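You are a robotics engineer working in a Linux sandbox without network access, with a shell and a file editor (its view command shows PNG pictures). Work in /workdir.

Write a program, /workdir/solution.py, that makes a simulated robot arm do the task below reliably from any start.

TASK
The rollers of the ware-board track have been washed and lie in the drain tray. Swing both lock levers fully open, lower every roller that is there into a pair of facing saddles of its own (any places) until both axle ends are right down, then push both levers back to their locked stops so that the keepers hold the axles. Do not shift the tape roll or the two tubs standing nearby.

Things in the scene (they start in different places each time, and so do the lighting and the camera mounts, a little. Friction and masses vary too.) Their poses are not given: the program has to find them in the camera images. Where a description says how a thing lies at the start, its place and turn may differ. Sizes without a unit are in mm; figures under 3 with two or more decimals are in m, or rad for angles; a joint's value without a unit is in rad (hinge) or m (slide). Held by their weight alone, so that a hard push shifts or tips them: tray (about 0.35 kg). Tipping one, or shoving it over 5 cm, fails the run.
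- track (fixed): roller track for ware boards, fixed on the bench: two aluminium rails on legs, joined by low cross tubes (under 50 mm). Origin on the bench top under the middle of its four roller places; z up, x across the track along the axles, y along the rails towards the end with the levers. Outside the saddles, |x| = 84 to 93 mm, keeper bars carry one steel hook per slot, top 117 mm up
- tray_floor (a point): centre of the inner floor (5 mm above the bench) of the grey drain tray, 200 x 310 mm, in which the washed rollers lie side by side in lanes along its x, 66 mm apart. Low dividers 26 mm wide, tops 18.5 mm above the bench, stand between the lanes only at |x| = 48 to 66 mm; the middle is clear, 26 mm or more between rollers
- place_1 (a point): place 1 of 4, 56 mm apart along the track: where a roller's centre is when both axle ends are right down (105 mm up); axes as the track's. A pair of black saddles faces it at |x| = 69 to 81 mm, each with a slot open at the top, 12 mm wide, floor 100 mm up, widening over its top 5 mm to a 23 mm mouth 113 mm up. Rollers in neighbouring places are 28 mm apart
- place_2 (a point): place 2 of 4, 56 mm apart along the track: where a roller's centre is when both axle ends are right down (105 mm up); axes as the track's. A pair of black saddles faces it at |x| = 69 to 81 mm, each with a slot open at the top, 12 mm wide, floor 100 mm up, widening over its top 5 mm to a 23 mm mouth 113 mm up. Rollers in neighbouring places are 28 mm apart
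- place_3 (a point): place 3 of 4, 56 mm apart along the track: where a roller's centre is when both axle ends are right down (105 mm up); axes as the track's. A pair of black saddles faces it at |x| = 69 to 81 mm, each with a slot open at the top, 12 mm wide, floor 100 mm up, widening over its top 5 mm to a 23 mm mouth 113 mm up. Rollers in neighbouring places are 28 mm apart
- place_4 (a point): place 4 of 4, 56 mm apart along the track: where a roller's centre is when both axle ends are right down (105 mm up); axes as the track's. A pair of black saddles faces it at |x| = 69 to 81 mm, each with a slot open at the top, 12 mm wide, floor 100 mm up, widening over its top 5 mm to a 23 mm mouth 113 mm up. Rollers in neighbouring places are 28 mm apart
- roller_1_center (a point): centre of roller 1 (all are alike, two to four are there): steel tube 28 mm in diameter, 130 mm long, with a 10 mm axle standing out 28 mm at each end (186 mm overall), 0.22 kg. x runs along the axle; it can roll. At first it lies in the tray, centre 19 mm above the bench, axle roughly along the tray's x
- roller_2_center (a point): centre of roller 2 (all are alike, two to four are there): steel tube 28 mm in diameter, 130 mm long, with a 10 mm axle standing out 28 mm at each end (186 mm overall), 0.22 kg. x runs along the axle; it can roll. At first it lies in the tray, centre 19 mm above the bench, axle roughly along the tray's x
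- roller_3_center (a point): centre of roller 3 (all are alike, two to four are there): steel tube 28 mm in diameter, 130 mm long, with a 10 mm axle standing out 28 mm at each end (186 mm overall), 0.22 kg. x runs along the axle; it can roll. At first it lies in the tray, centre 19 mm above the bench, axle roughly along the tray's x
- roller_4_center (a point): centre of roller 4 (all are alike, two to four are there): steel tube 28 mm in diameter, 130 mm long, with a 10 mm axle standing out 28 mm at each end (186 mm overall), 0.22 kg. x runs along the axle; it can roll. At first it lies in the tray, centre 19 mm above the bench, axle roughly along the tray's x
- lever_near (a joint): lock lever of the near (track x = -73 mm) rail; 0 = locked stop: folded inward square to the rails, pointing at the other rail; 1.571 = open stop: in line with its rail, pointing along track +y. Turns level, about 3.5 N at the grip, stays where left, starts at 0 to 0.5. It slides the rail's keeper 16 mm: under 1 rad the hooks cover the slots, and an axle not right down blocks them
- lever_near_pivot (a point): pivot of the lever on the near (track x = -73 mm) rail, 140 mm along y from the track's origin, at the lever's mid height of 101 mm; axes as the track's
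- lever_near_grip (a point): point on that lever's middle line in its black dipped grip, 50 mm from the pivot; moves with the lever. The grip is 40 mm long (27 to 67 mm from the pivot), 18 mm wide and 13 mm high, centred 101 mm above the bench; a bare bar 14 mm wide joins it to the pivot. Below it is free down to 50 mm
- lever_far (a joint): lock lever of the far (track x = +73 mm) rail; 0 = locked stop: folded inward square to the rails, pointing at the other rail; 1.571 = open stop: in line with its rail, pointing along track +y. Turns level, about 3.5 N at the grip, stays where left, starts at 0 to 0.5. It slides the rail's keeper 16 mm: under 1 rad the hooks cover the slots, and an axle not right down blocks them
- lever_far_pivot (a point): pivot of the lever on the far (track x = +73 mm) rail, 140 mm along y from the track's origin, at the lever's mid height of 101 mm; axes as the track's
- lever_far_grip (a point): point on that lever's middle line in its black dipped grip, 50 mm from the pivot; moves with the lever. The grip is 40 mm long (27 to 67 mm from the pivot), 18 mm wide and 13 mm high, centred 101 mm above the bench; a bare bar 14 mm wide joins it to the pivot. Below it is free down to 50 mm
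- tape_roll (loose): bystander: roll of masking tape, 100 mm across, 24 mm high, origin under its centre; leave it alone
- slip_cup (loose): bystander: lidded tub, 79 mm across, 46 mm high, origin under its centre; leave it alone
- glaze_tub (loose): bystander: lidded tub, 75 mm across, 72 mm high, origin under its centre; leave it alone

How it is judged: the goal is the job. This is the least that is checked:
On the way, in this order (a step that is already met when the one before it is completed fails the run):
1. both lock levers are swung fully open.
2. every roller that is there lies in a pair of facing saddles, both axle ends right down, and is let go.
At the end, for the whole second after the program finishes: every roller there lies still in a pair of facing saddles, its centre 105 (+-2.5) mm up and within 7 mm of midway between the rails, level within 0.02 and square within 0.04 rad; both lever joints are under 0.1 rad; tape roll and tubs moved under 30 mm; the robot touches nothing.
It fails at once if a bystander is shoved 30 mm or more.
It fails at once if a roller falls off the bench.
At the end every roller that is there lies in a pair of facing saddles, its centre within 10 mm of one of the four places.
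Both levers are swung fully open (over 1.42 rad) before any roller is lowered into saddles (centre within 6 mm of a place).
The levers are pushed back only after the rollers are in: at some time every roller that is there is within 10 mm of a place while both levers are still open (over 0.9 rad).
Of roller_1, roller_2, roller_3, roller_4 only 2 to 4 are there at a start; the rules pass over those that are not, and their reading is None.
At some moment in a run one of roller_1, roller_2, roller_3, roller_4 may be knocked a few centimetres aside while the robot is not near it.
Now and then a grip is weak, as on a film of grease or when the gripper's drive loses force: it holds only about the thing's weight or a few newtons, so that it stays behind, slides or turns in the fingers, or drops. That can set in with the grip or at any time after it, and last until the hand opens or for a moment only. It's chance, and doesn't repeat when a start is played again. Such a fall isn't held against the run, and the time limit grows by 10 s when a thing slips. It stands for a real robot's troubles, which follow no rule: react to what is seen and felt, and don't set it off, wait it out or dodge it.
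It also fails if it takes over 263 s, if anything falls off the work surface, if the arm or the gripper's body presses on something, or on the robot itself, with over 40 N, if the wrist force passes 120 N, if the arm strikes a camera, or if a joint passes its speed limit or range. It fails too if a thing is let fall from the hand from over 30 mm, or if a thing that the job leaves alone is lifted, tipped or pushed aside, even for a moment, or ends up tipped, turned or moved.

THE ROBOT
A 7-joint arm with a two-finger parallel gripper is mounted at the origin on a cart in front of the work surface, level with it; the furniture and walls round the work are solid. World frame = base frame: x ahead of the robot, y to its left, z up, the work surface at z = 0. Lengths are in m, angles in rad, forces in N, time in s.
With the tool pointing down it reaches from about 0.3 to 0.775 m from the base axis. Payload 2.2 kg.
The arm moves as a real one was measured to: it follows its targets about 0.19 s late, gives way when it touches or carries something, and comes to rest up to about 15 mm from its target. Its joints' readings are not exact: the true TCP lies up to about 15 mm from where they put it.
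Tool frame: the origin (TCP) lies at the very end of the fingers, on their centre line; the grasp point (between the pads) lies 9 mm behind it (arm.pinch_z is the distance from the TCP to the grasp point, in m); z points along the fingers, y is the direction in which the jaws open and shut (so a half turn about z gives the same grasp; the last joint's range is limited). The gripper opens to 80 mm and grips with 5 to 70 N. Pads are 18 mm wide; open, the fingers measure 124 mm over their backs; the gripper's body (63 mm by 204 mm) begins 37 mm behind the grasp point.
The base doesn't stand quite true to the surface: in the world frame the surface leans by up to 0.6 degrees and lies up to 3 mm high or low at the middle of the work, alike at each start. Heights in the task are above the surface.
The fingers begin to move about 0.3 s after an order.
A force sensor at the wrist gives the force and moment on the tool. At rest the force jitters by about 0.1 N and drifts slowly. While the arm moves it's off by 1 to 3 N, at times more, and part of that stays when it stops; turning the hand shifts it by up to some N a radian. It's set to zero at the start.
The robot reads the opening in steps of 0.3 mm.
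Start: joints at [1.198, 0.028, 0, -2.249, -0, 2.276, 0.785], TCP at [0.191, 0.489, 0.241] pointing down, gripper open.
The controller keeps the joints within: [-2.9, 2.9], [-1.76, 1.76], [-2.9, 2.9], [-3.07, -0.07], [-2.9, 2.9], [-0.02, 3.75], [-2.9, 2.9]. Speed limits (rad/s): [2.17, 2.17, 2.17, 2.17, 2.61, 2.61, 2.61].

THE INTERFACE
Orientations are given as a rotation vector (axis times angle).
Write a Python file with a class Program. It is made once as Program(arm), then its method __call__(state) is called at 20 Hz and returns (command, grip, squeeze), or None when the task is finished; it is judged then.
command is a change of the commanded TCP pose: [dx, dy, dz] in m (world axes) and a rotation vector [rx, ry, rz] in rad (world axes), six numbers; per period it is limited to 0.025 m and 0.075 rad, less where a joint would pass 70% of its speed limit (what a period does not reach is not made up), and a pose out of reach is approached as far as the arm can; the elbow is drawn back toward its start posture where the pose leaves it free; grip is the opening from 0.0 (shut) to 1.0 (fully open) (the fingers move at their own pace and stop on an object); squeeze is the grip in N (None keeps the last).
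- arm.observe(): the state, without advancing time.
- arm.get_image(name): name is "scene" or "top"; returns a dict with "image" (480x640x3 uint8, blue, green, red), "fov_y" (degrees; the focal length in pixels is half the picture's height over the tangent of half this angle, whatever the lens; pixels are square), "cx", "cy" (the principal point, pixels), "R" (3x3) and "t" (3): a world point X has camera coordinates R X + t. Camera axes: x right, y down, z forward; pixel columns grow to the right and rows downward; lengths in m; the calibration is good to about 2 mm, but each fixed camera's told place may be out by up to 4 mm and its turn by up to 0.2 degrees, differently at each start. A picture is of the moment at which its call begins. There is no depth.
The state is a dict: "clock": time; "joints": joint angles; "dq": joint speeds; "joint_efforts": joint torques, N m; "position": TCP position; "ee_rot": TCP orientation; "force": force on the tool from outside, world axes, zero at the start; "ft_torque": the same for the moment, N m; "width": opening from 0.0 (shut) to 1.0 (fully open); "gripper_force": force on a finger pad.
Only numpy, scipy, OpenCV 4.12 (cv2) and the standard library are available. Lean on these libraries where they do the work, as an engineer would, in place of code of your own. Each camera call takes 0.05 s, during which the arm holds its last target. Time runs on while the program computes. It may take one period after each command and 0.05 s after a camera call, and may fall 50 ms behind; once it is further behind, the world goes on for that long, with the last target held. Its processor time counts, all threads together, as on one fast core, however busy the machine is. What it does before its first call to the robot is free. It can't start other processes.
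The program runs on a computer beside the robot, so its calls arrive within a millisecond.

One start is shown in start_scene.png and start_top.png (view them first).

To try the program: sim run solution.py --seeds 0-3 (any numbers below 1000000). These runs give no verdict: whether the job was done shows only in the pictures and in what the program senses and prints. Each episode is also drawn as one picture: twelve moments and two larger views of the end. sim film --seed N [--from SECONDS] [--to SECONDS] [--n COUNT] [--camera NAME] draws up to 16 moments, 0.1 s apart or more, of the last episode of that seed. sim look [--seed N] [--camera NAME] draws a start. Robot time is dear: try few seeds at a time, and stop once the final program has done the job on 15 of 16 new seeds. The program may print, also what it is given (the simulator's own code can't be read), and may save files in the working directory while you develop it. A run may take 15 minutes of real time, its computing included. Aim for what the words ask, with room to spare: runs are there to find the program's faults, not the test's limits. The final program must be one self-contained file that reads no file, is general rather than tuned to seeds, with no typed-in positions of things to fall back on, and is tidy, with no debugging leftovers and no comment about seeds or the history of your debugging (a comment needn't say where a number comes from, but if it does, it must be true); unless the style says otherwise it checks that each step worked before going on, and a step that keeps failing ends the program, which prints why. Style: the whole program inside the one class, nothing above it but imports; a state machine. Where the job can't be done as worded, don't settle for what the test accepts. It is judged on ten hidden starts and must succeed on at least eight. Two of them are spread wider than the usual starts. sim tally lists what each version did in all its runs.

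View /workdir/start_scene.png

View /workdir/start_top.png

```bash
cd /workdir; ls -la; sim --help; sim run --help; sim look --help; sim film --help; nproc; python3 -V
```

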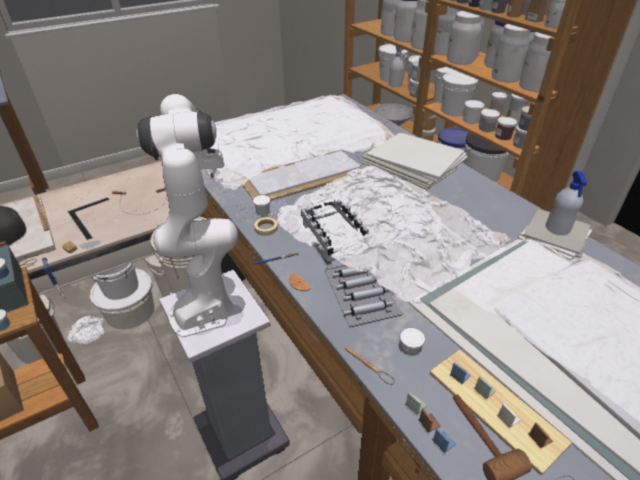

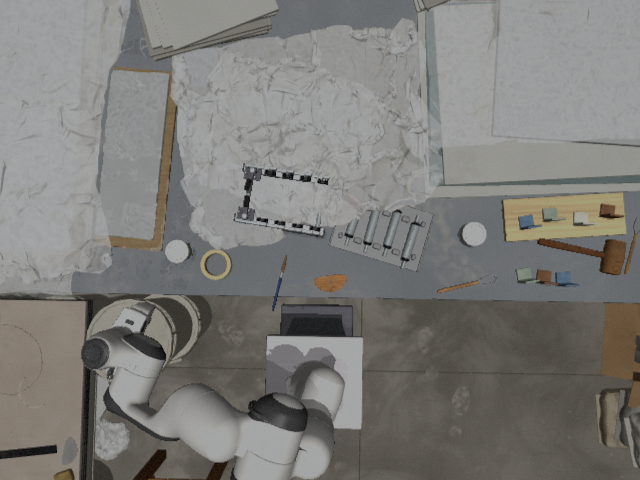

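```text
total 860
drwxr-xr-x  3 agent agent   4096 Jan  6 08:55 .
drwxr-xr-x 23 root  root    4096 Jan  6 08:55 ..
drwxr-xr-x  2 agent agent   4096 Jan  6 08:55 pics
-rw-r--r--  1 agent agent 414936 Jan  1  1970 start_scene.png
-rw-r--r--  1 agent agent 447130 Jan  1  1970 start_top.png
usage: sim [-h] {run,look,film,tally} ...

positional arguments:
  {run,look,film,tally}

options:
  -h, --help            show this help message and exit
usage: sim run [-h] [--seeds SEEDS] [--film] program

positional arguments:
  program

options:
  -h, --help     show this help message and exit
  --seeds SEEDS
  --film
usage: sim look [-h] [--seed SEED] [--camera CAMERA]

options:
  -h, --help       show this help message and exit
  --seed SEED
  --camera CAMERA
usage: sim film [-h] [--seed SEED] [--from START] [--to STOP] [--n N]
                [--camera CAMERA]

options:
  -h, --help       show this help message and exit
  --seed SEED
  --from START
  --to STOP
  --n N
  --camera CAMERA
4
Python 3.13.15
```

```bash
cd /workdir; ls pics; sim tally; sim look --seed 1; sim look --seed 2 --camera top; ls pics; python3 -c "import cv2,scipy,numpy;print(cv2.__version__,scipy.__version__,numpy.__version__)"; pip list 2>/dev/null
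```

```bash
cd /workdir; python3 -c "
import cv2
a=cv2.imread('start_top.png')[140:300,210:450]
cv2.imwrite('/tmp/a.png',cv2.resize(a,None,fx=6,fy=6,interpolation=cv2.INTER_CUBIC))
a=cv2.imread('start_scene.png')[180:340,240:440]
cv2.imwrite('/tmp/b.png',cv2.resize(a,None,fx=6,fy=6,interpolation=cv2.INTER_CUBIC))
"
```

View /tmp/a.png

View /tmp/b.png

```text
no runs yet
picture: /workdir/pics/look_1.png
picture: /workdir/pics/look_2.png
look_1.png
look_2.png
4.12.0 1.16.1 2.3.5
```

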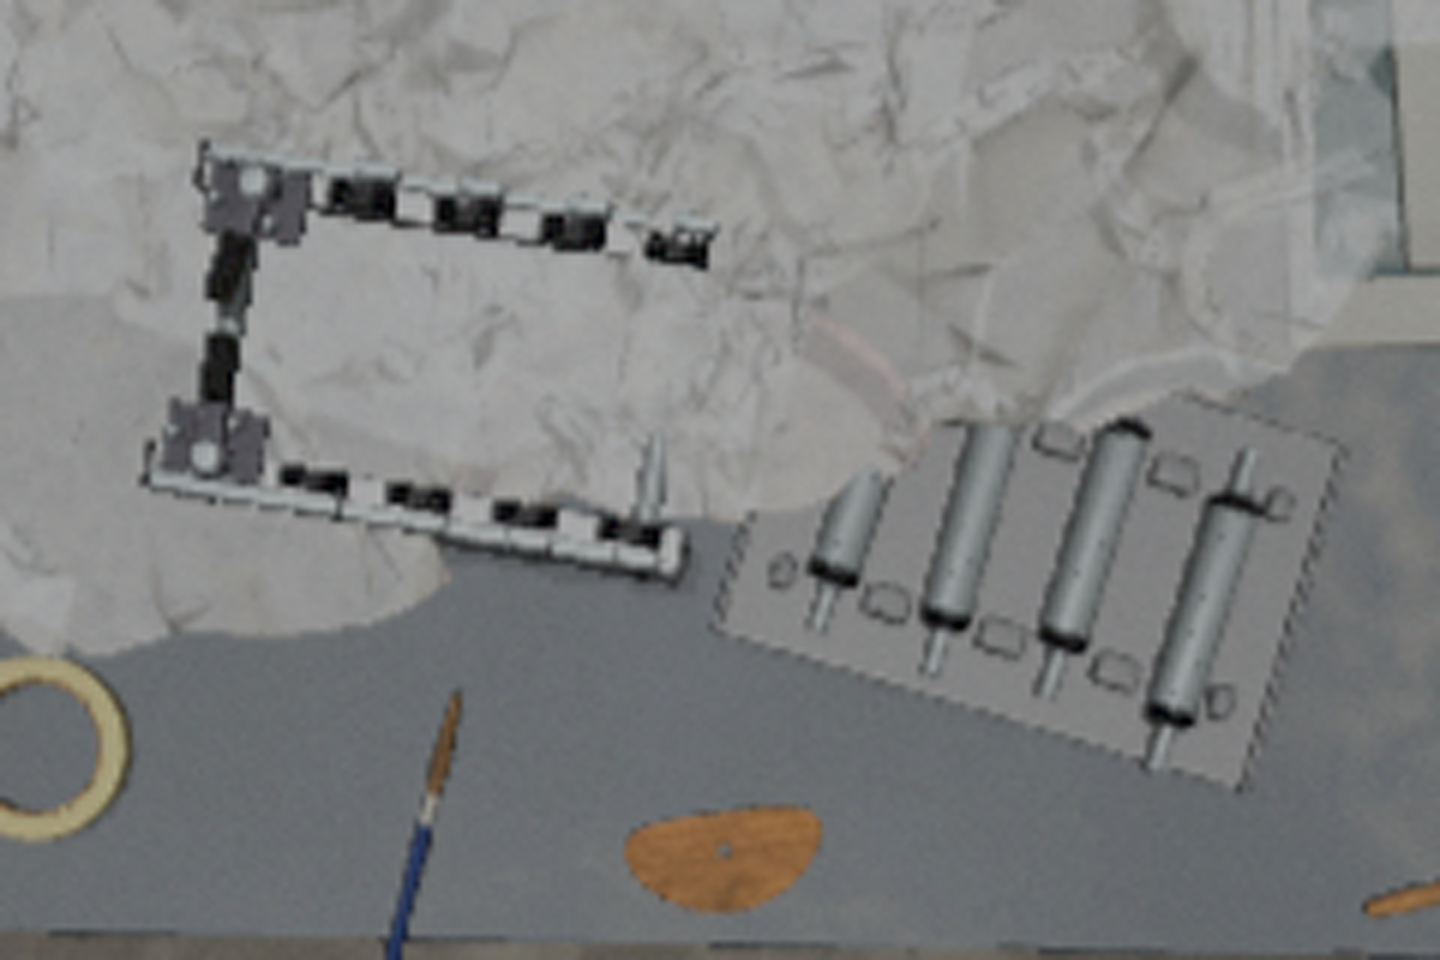

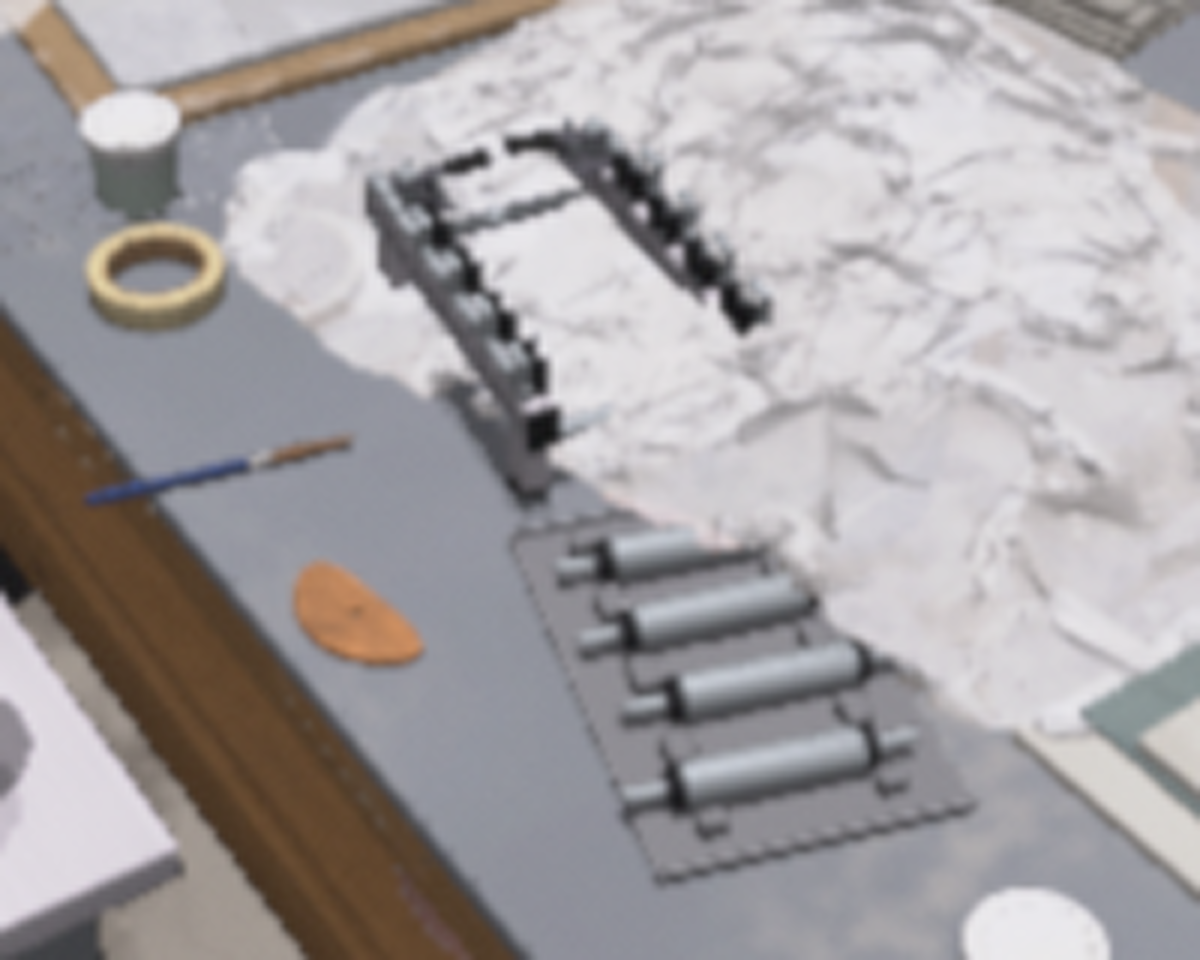

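```bash
cd /workdir; mkdir -p dev data; cat > dev/grab.py <<'E'
import numpy as np, pickle, os, time
class Program:
    def __init__(s, arm):
        s.arm=arm
    def __call__(s, st):
        d={n:s.arm.get_image(n) for n in ("top","scene")}
        d['top2']=s.arm.get_image('top')
        d['st']=st
        k=len([f for f in os.listdir('/workdir/data') if f.startswith('g')])
        pickle.dump(d,open('/workdir/data/g%02d.pk'%k,'wb'))
        print(k,st, [a for a in dir(s.arm) if a[0]!='_'], s.arm.pinch_z)
        for n in ("top","scene"):
            print({k:v for k,v in d[n].items() if k!='image'}, -np.array(d[n]['R']).T@d[n]['t'])
        return None
E
time sim run dev/grab.py --seeds 0-1; ls data pics
```

View /workdir/pics/look_1.png

View /workdir/pics/look_2.png

```text
seed 0: ran (1.45 s)
  peaks (forces smoothed over 0.04 s; joint_speed as a share of its limit): {'wrist_N': 0.03, 'joint_speed': 0.0}
  printed:
    1 {'clock': 0.0, 'joints': array([ 1.19789677e+00,  2.66412449e-02, -1.21644626e-03, -2.24812444e+00,
           -2.32669090e-07,  2.27645997e+00,  7.85406458e-01]), 'dq': array([-2.81736291e-03, -1.02759895e-03, -2.29090759e-03,  2.92544969e-05,
            1.68019243e-03,  4.15673765e-03,  1.18893484e-04]), 'joint_efforts': array([  0.16318984, -29.08205733,   0.26375486,  20.56883913,
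             0.46165979,   2.18670703,  -0.05373714]), 'position': array([0.19199995, 0.48903229, 0.24198423]), 'ee_rot': array([-2.59504993e+00, -1.76903614e+00, -2.22720675e-03]), 'force': array([0., 0., 0.]), 'ft_torque': array([-0.00190081, -0.00122952, -0.00285913]), 'gripper_force': 0.0, 'width': 0.9994285714285716} ['PlanningError', 'get_image', 'observe', 'pinch_z'] 0.0088
    {'fov_y': 51.61575997729122, 'cx': 321.6652553010002, 'cy': 232.77287754142324, 'R': array([[ 0.004119  , -0.99996802, -0.00685555],
           [-0.99814768, -0.00369518, -0.06072517],
           [ 0.0606979 ,  0.00709298, -0.99813098]]), 't': array([1.42283241e-03, 5.05929560e-01, 1.59462298e+00])} [ 0.40819629 -0.00801834  1.62237501]
    {'fov_y': 54.40297640878611, 'cx': 324.15909009532913, 'cy': 248.90667238847644, 'R': array([[ 0.83887721, -0.54367781, -0.02644746],
           [-0.35947189, -0.51685881, -0.77694075],
           [ 0.40873584,  0.66126501, -0.62901797]]), 't': array([-0.41078788,  0.22582462,  1.68841955])} [-0.26433938 -1.22310957  1.22663429]
seed 1: ran (1.45 s)
  peaks (forces smoothed over 0.04 s; joint_speed as a share of its limit): {'wrist_N': 0.03, 'joint_speed': 0.0}
  printed:
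    0 {'clock': 0.0, 'joints': array([ 1.19790084e+00,  2.66449805e-02, -1.22213085e-03, -2.24812849e+00,
            9.18799800e-07,  2.27647075e+00,  7.85398401e-01]), 'dq': array([-2.40249617e-03,  2.60140286e-05,  3.12183478e-03,  2.48358578e-03,
            2.03631683e-03,  2.00325538e-03,  9.31693045e-04]), 'joint_efforts': array([  0.16436354, -29.07332394,   0.26795332,  20.57923526,
             0.46943939,   2.19006126,  -0.05387388]), 'position': array([0.19200077, 0.48903237, 0.24198146]), 'ee_rot': array([-2.59504301e+00, -1.76904226e+00, -2.23045249e-03]), 'force': array([0., 0., 0.]), 'ft_torque': array([ 0.00282141, -0.00645526,  0.00190986]), 'gripper_force': 0.0, 'width': 0.9994285714285716} ['PlanningError', 'get_image', 'observe', 'pinch_z'] 0.0088
    {'fov_y': 51.61575997729122, 'cx': 321.6652553010002, 'cy': 232.77287754142324, 'R': array([[-0.01938905, -0.99980839, -0.00269129],
           [-0.99903285,  0.01948012, -0.03941933],
           [ 0.0394642 ,  0.00192438, -0.99921913]]), 't': array([-0.00711919,  0.47427226,  1.60196592])} [ 0.41045523 -0.01943949  1.61939133]
    {'fov_y': 54.40297640878611, 'cx': 324.15909009532913, 'cy': 248.90667238847644, 'R': array([[ 0.84351595, -0.53708938, -0.00397918],
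           [-0.33923829, -0.52701147, -0.77921518],
           [ 0.41641112,  0.65863032, -0.62674387]]), 't': array([-0.43240345,  0.2398178 ,  1.66936626])} [-0.24904809 -1.20534781  1.23141412]
2 run
data:
g00.pk
g01.pk

pics:
look_1.png
look_2.png

real	0m5.057s
user	0m0.029s
sys	0m0.000s
```

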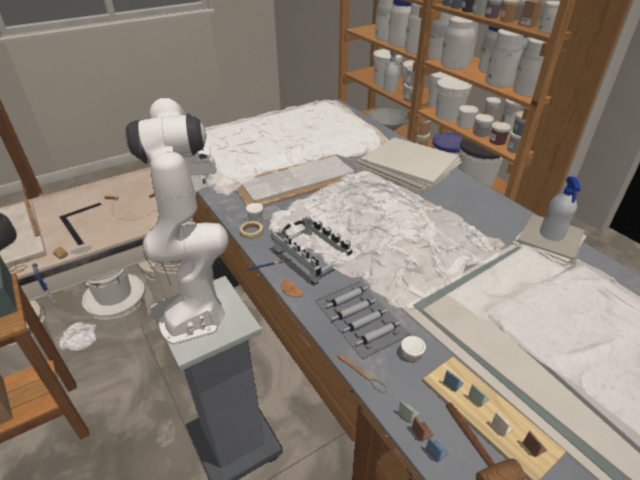

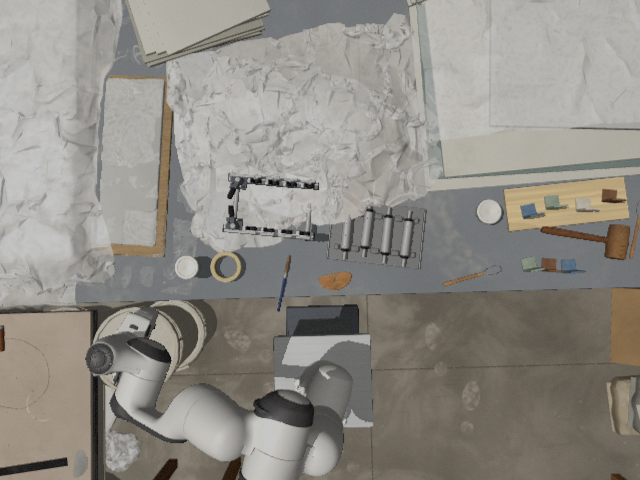

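```bash
cd /workdir; sed -i '/print/d; /for n in ("top","scene"):$/d' dev/grab.py; sed -i "s/k=len(.*/k=int(abs(d['top']['t'][0]*1e7+d['top']['t'][1]*1e8))%100000/; s/g%02d/g%05d/; s/        return None/        print(k); return None/" dev/grab.py; rm data/*; sim run dev/grab.py --seeds 0-23 > /tmp/o; python3 - <<'E'
import re,os
t=open('/tmp/o').read()
for s,k in re.findall(r'seed (\d+):.*?printed:\s+(\d+)',t,re.S):
    os.rename('data/g%05d.pk'%int(k),'data/s%02d.pk'%int(s))
E
ls data
cat > dev/util.py <<'E'
import numpy as np, cv2, pickle
def load(s): return pickle.load(open('/workdir/data/s%02d.pk'%s,'rb'))
def proj(c,X):
    f=240/np.tan(np.radians(c['fov_y'])/2)
    P=np.asarray(X)@np.asarray(c['R']).T+c['t']
    return np.stack([f*P[...,0]/P[...,2]+c['cx'],f*P[...,1]/P[...,2]+c['cy']],-1)
def rect(c,z,x0,x1,y0,y1,res,interp=cv2.INTER_CUBIC):
    xs=np.arange(x1,x0,-res); ys=np.arange(y1,y0,-res)
    X,Y=np.meshgrid(xs,ys,indexing='ij')
    uv=proj(c,np.stack([X,Y,0*X+z],-1)).astype(np.float32)
    return cv2.remap(c['image'],uv[...,0],uv[...,1],interp)
E
cd dev; python3 -c "
from util import *
ims=[rect(load(s)['top'],.05,.28,.78,-.5,.5,.002) for s in range(24)]
cv2.imwrite('/tmp/a.png',np.vstack([np.hstack(ims[i:i+4]) for i in range(0,24,4)]))
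"
```

View /tmp/a.png

```text
s00.pk
s01.pk
s02.pk
s03.pk
s04.pk
s05.pk
s06.pk
s07.pk
s08.pk
s09.pk
s10.pk
s11.pk
s12.pk
s13.pk
s14.pk
s15.pk
s16.pk
s17.pk
s18.pk
s19.pk
s20.pk
s21.pk
s22.pk
s23.pk
```

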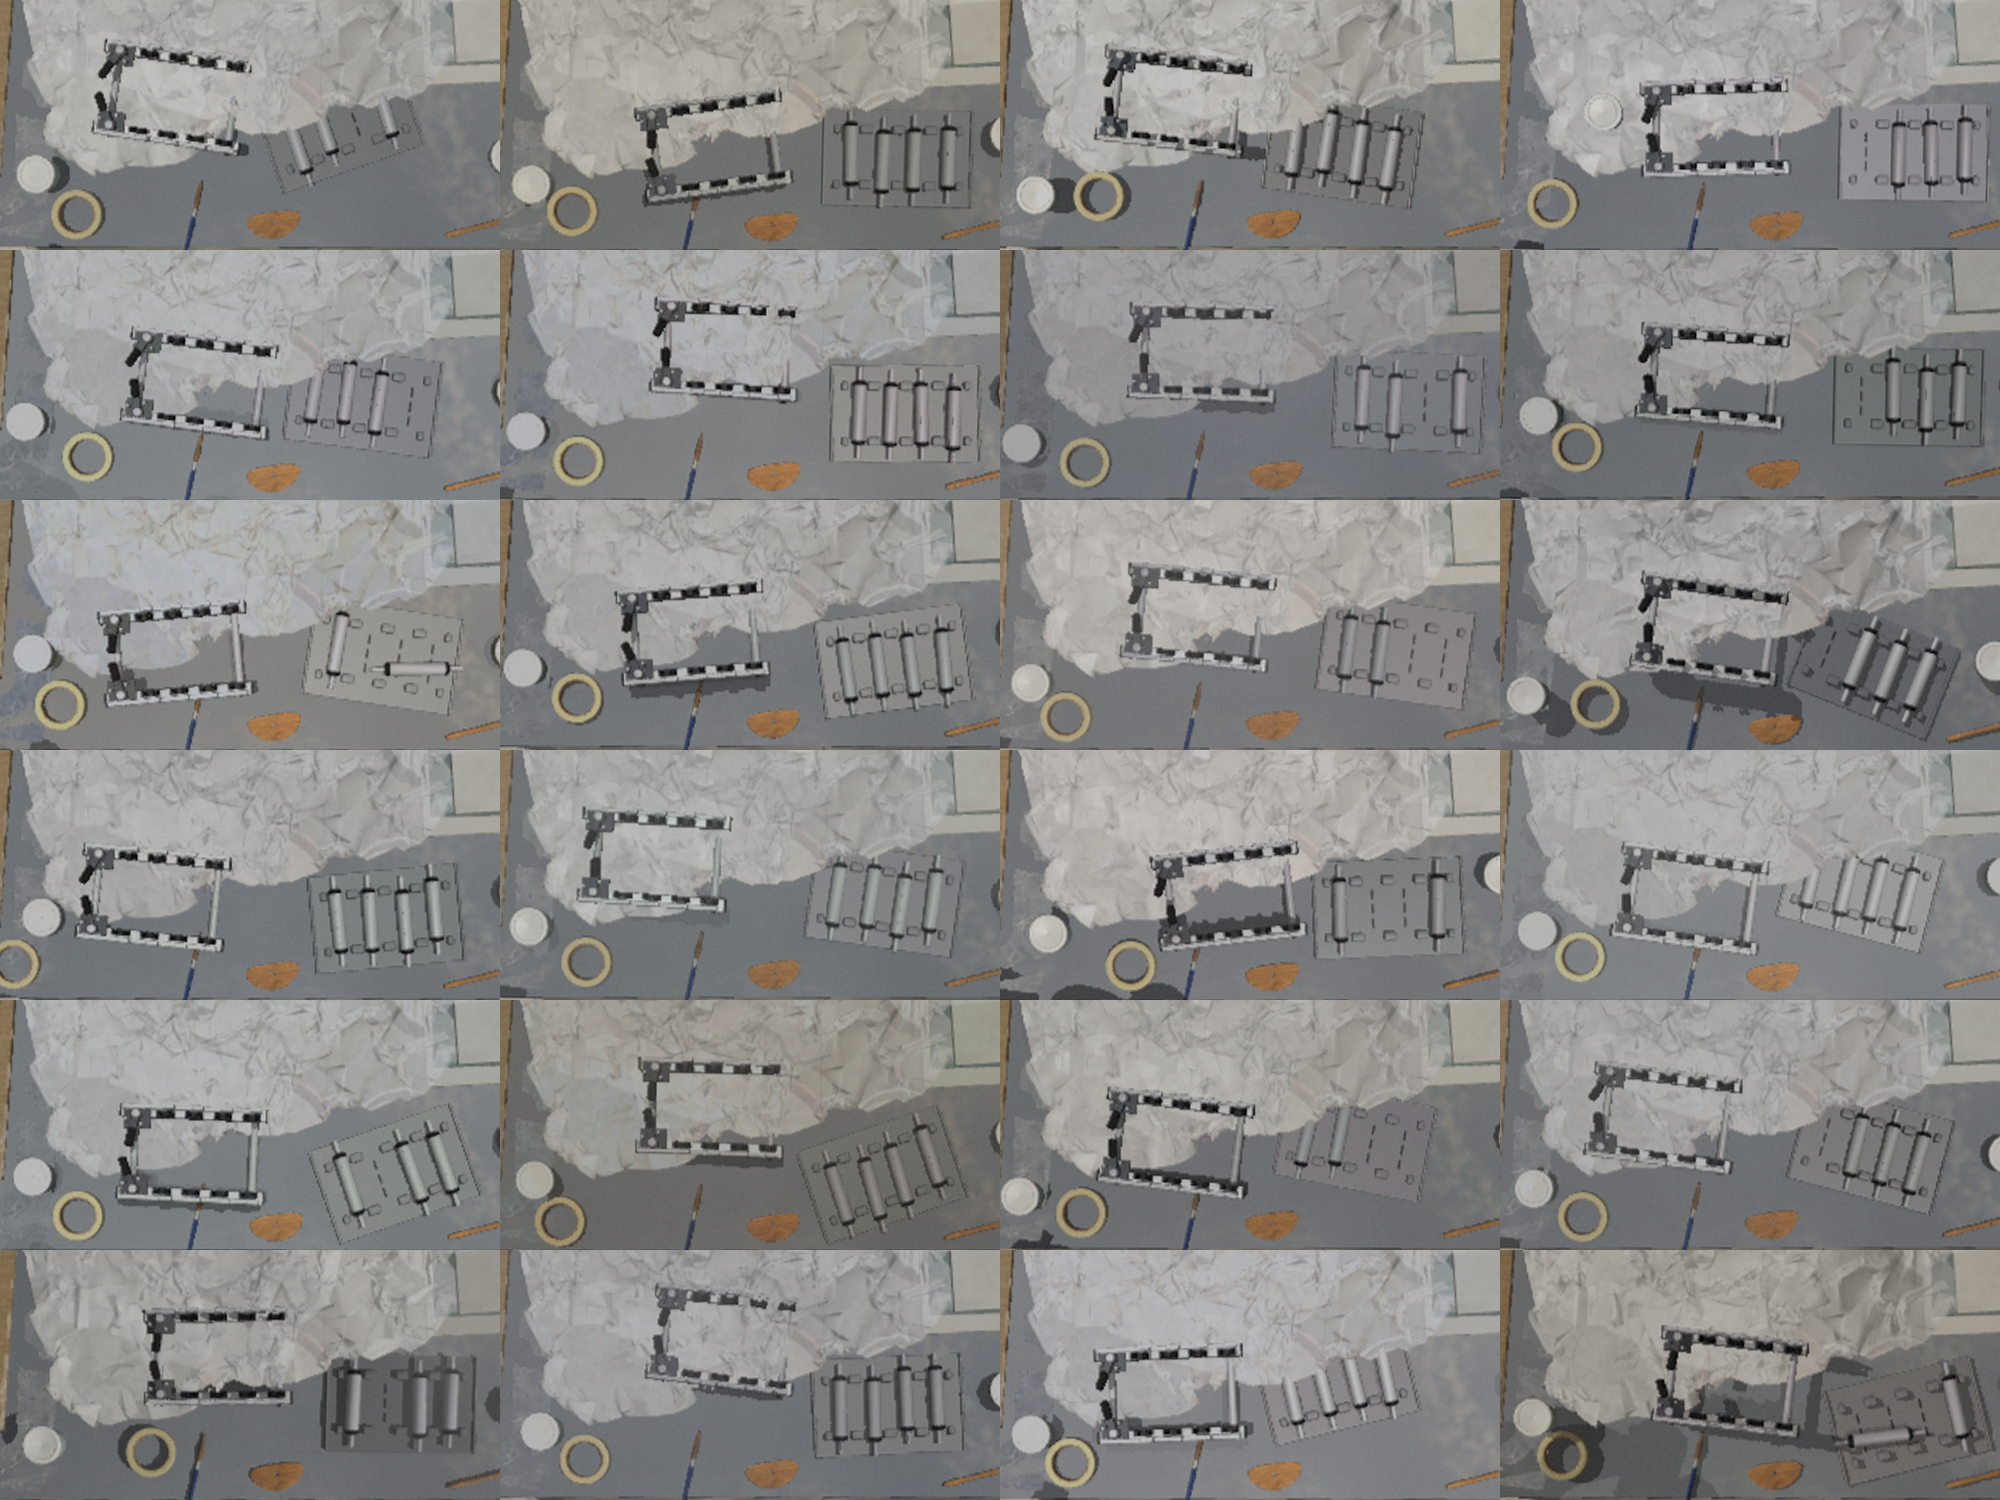

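```bash
cd /workdir/dev; python3 -c "
from util import *
ims=[]
for s in (0,8,15,18,20,23):
  d=load(s)
  ims.append(np.hstack([rect(d[c],.025,.30,.64,-.5,-.02,.001) for c in ('top','scene')]))
cv2.imwrite('/tmp/a.png',np.vstack([np.hstack(ims[i:i+2]) for i in range(0,6,2)]))
ims=[]
for s in (0,1,6,15,21,23):
  d=load(s)
  ims.append(np.hstack([rect(d[c],.11,.35,.72,-.13,.35,.001) for c in ('top','scene')]))
cv2.imwrite('/tmp/b.png',np.vstack([np.hstack(ims[i:i+2]) for i in range(0,6,2)]))
d=load(0);print((d['top']['image'].astype(float)-d['top2']['image']).std())
"
```

View /tmp/a.png

View /tmp/b.png

```text
1.865109514019382
```

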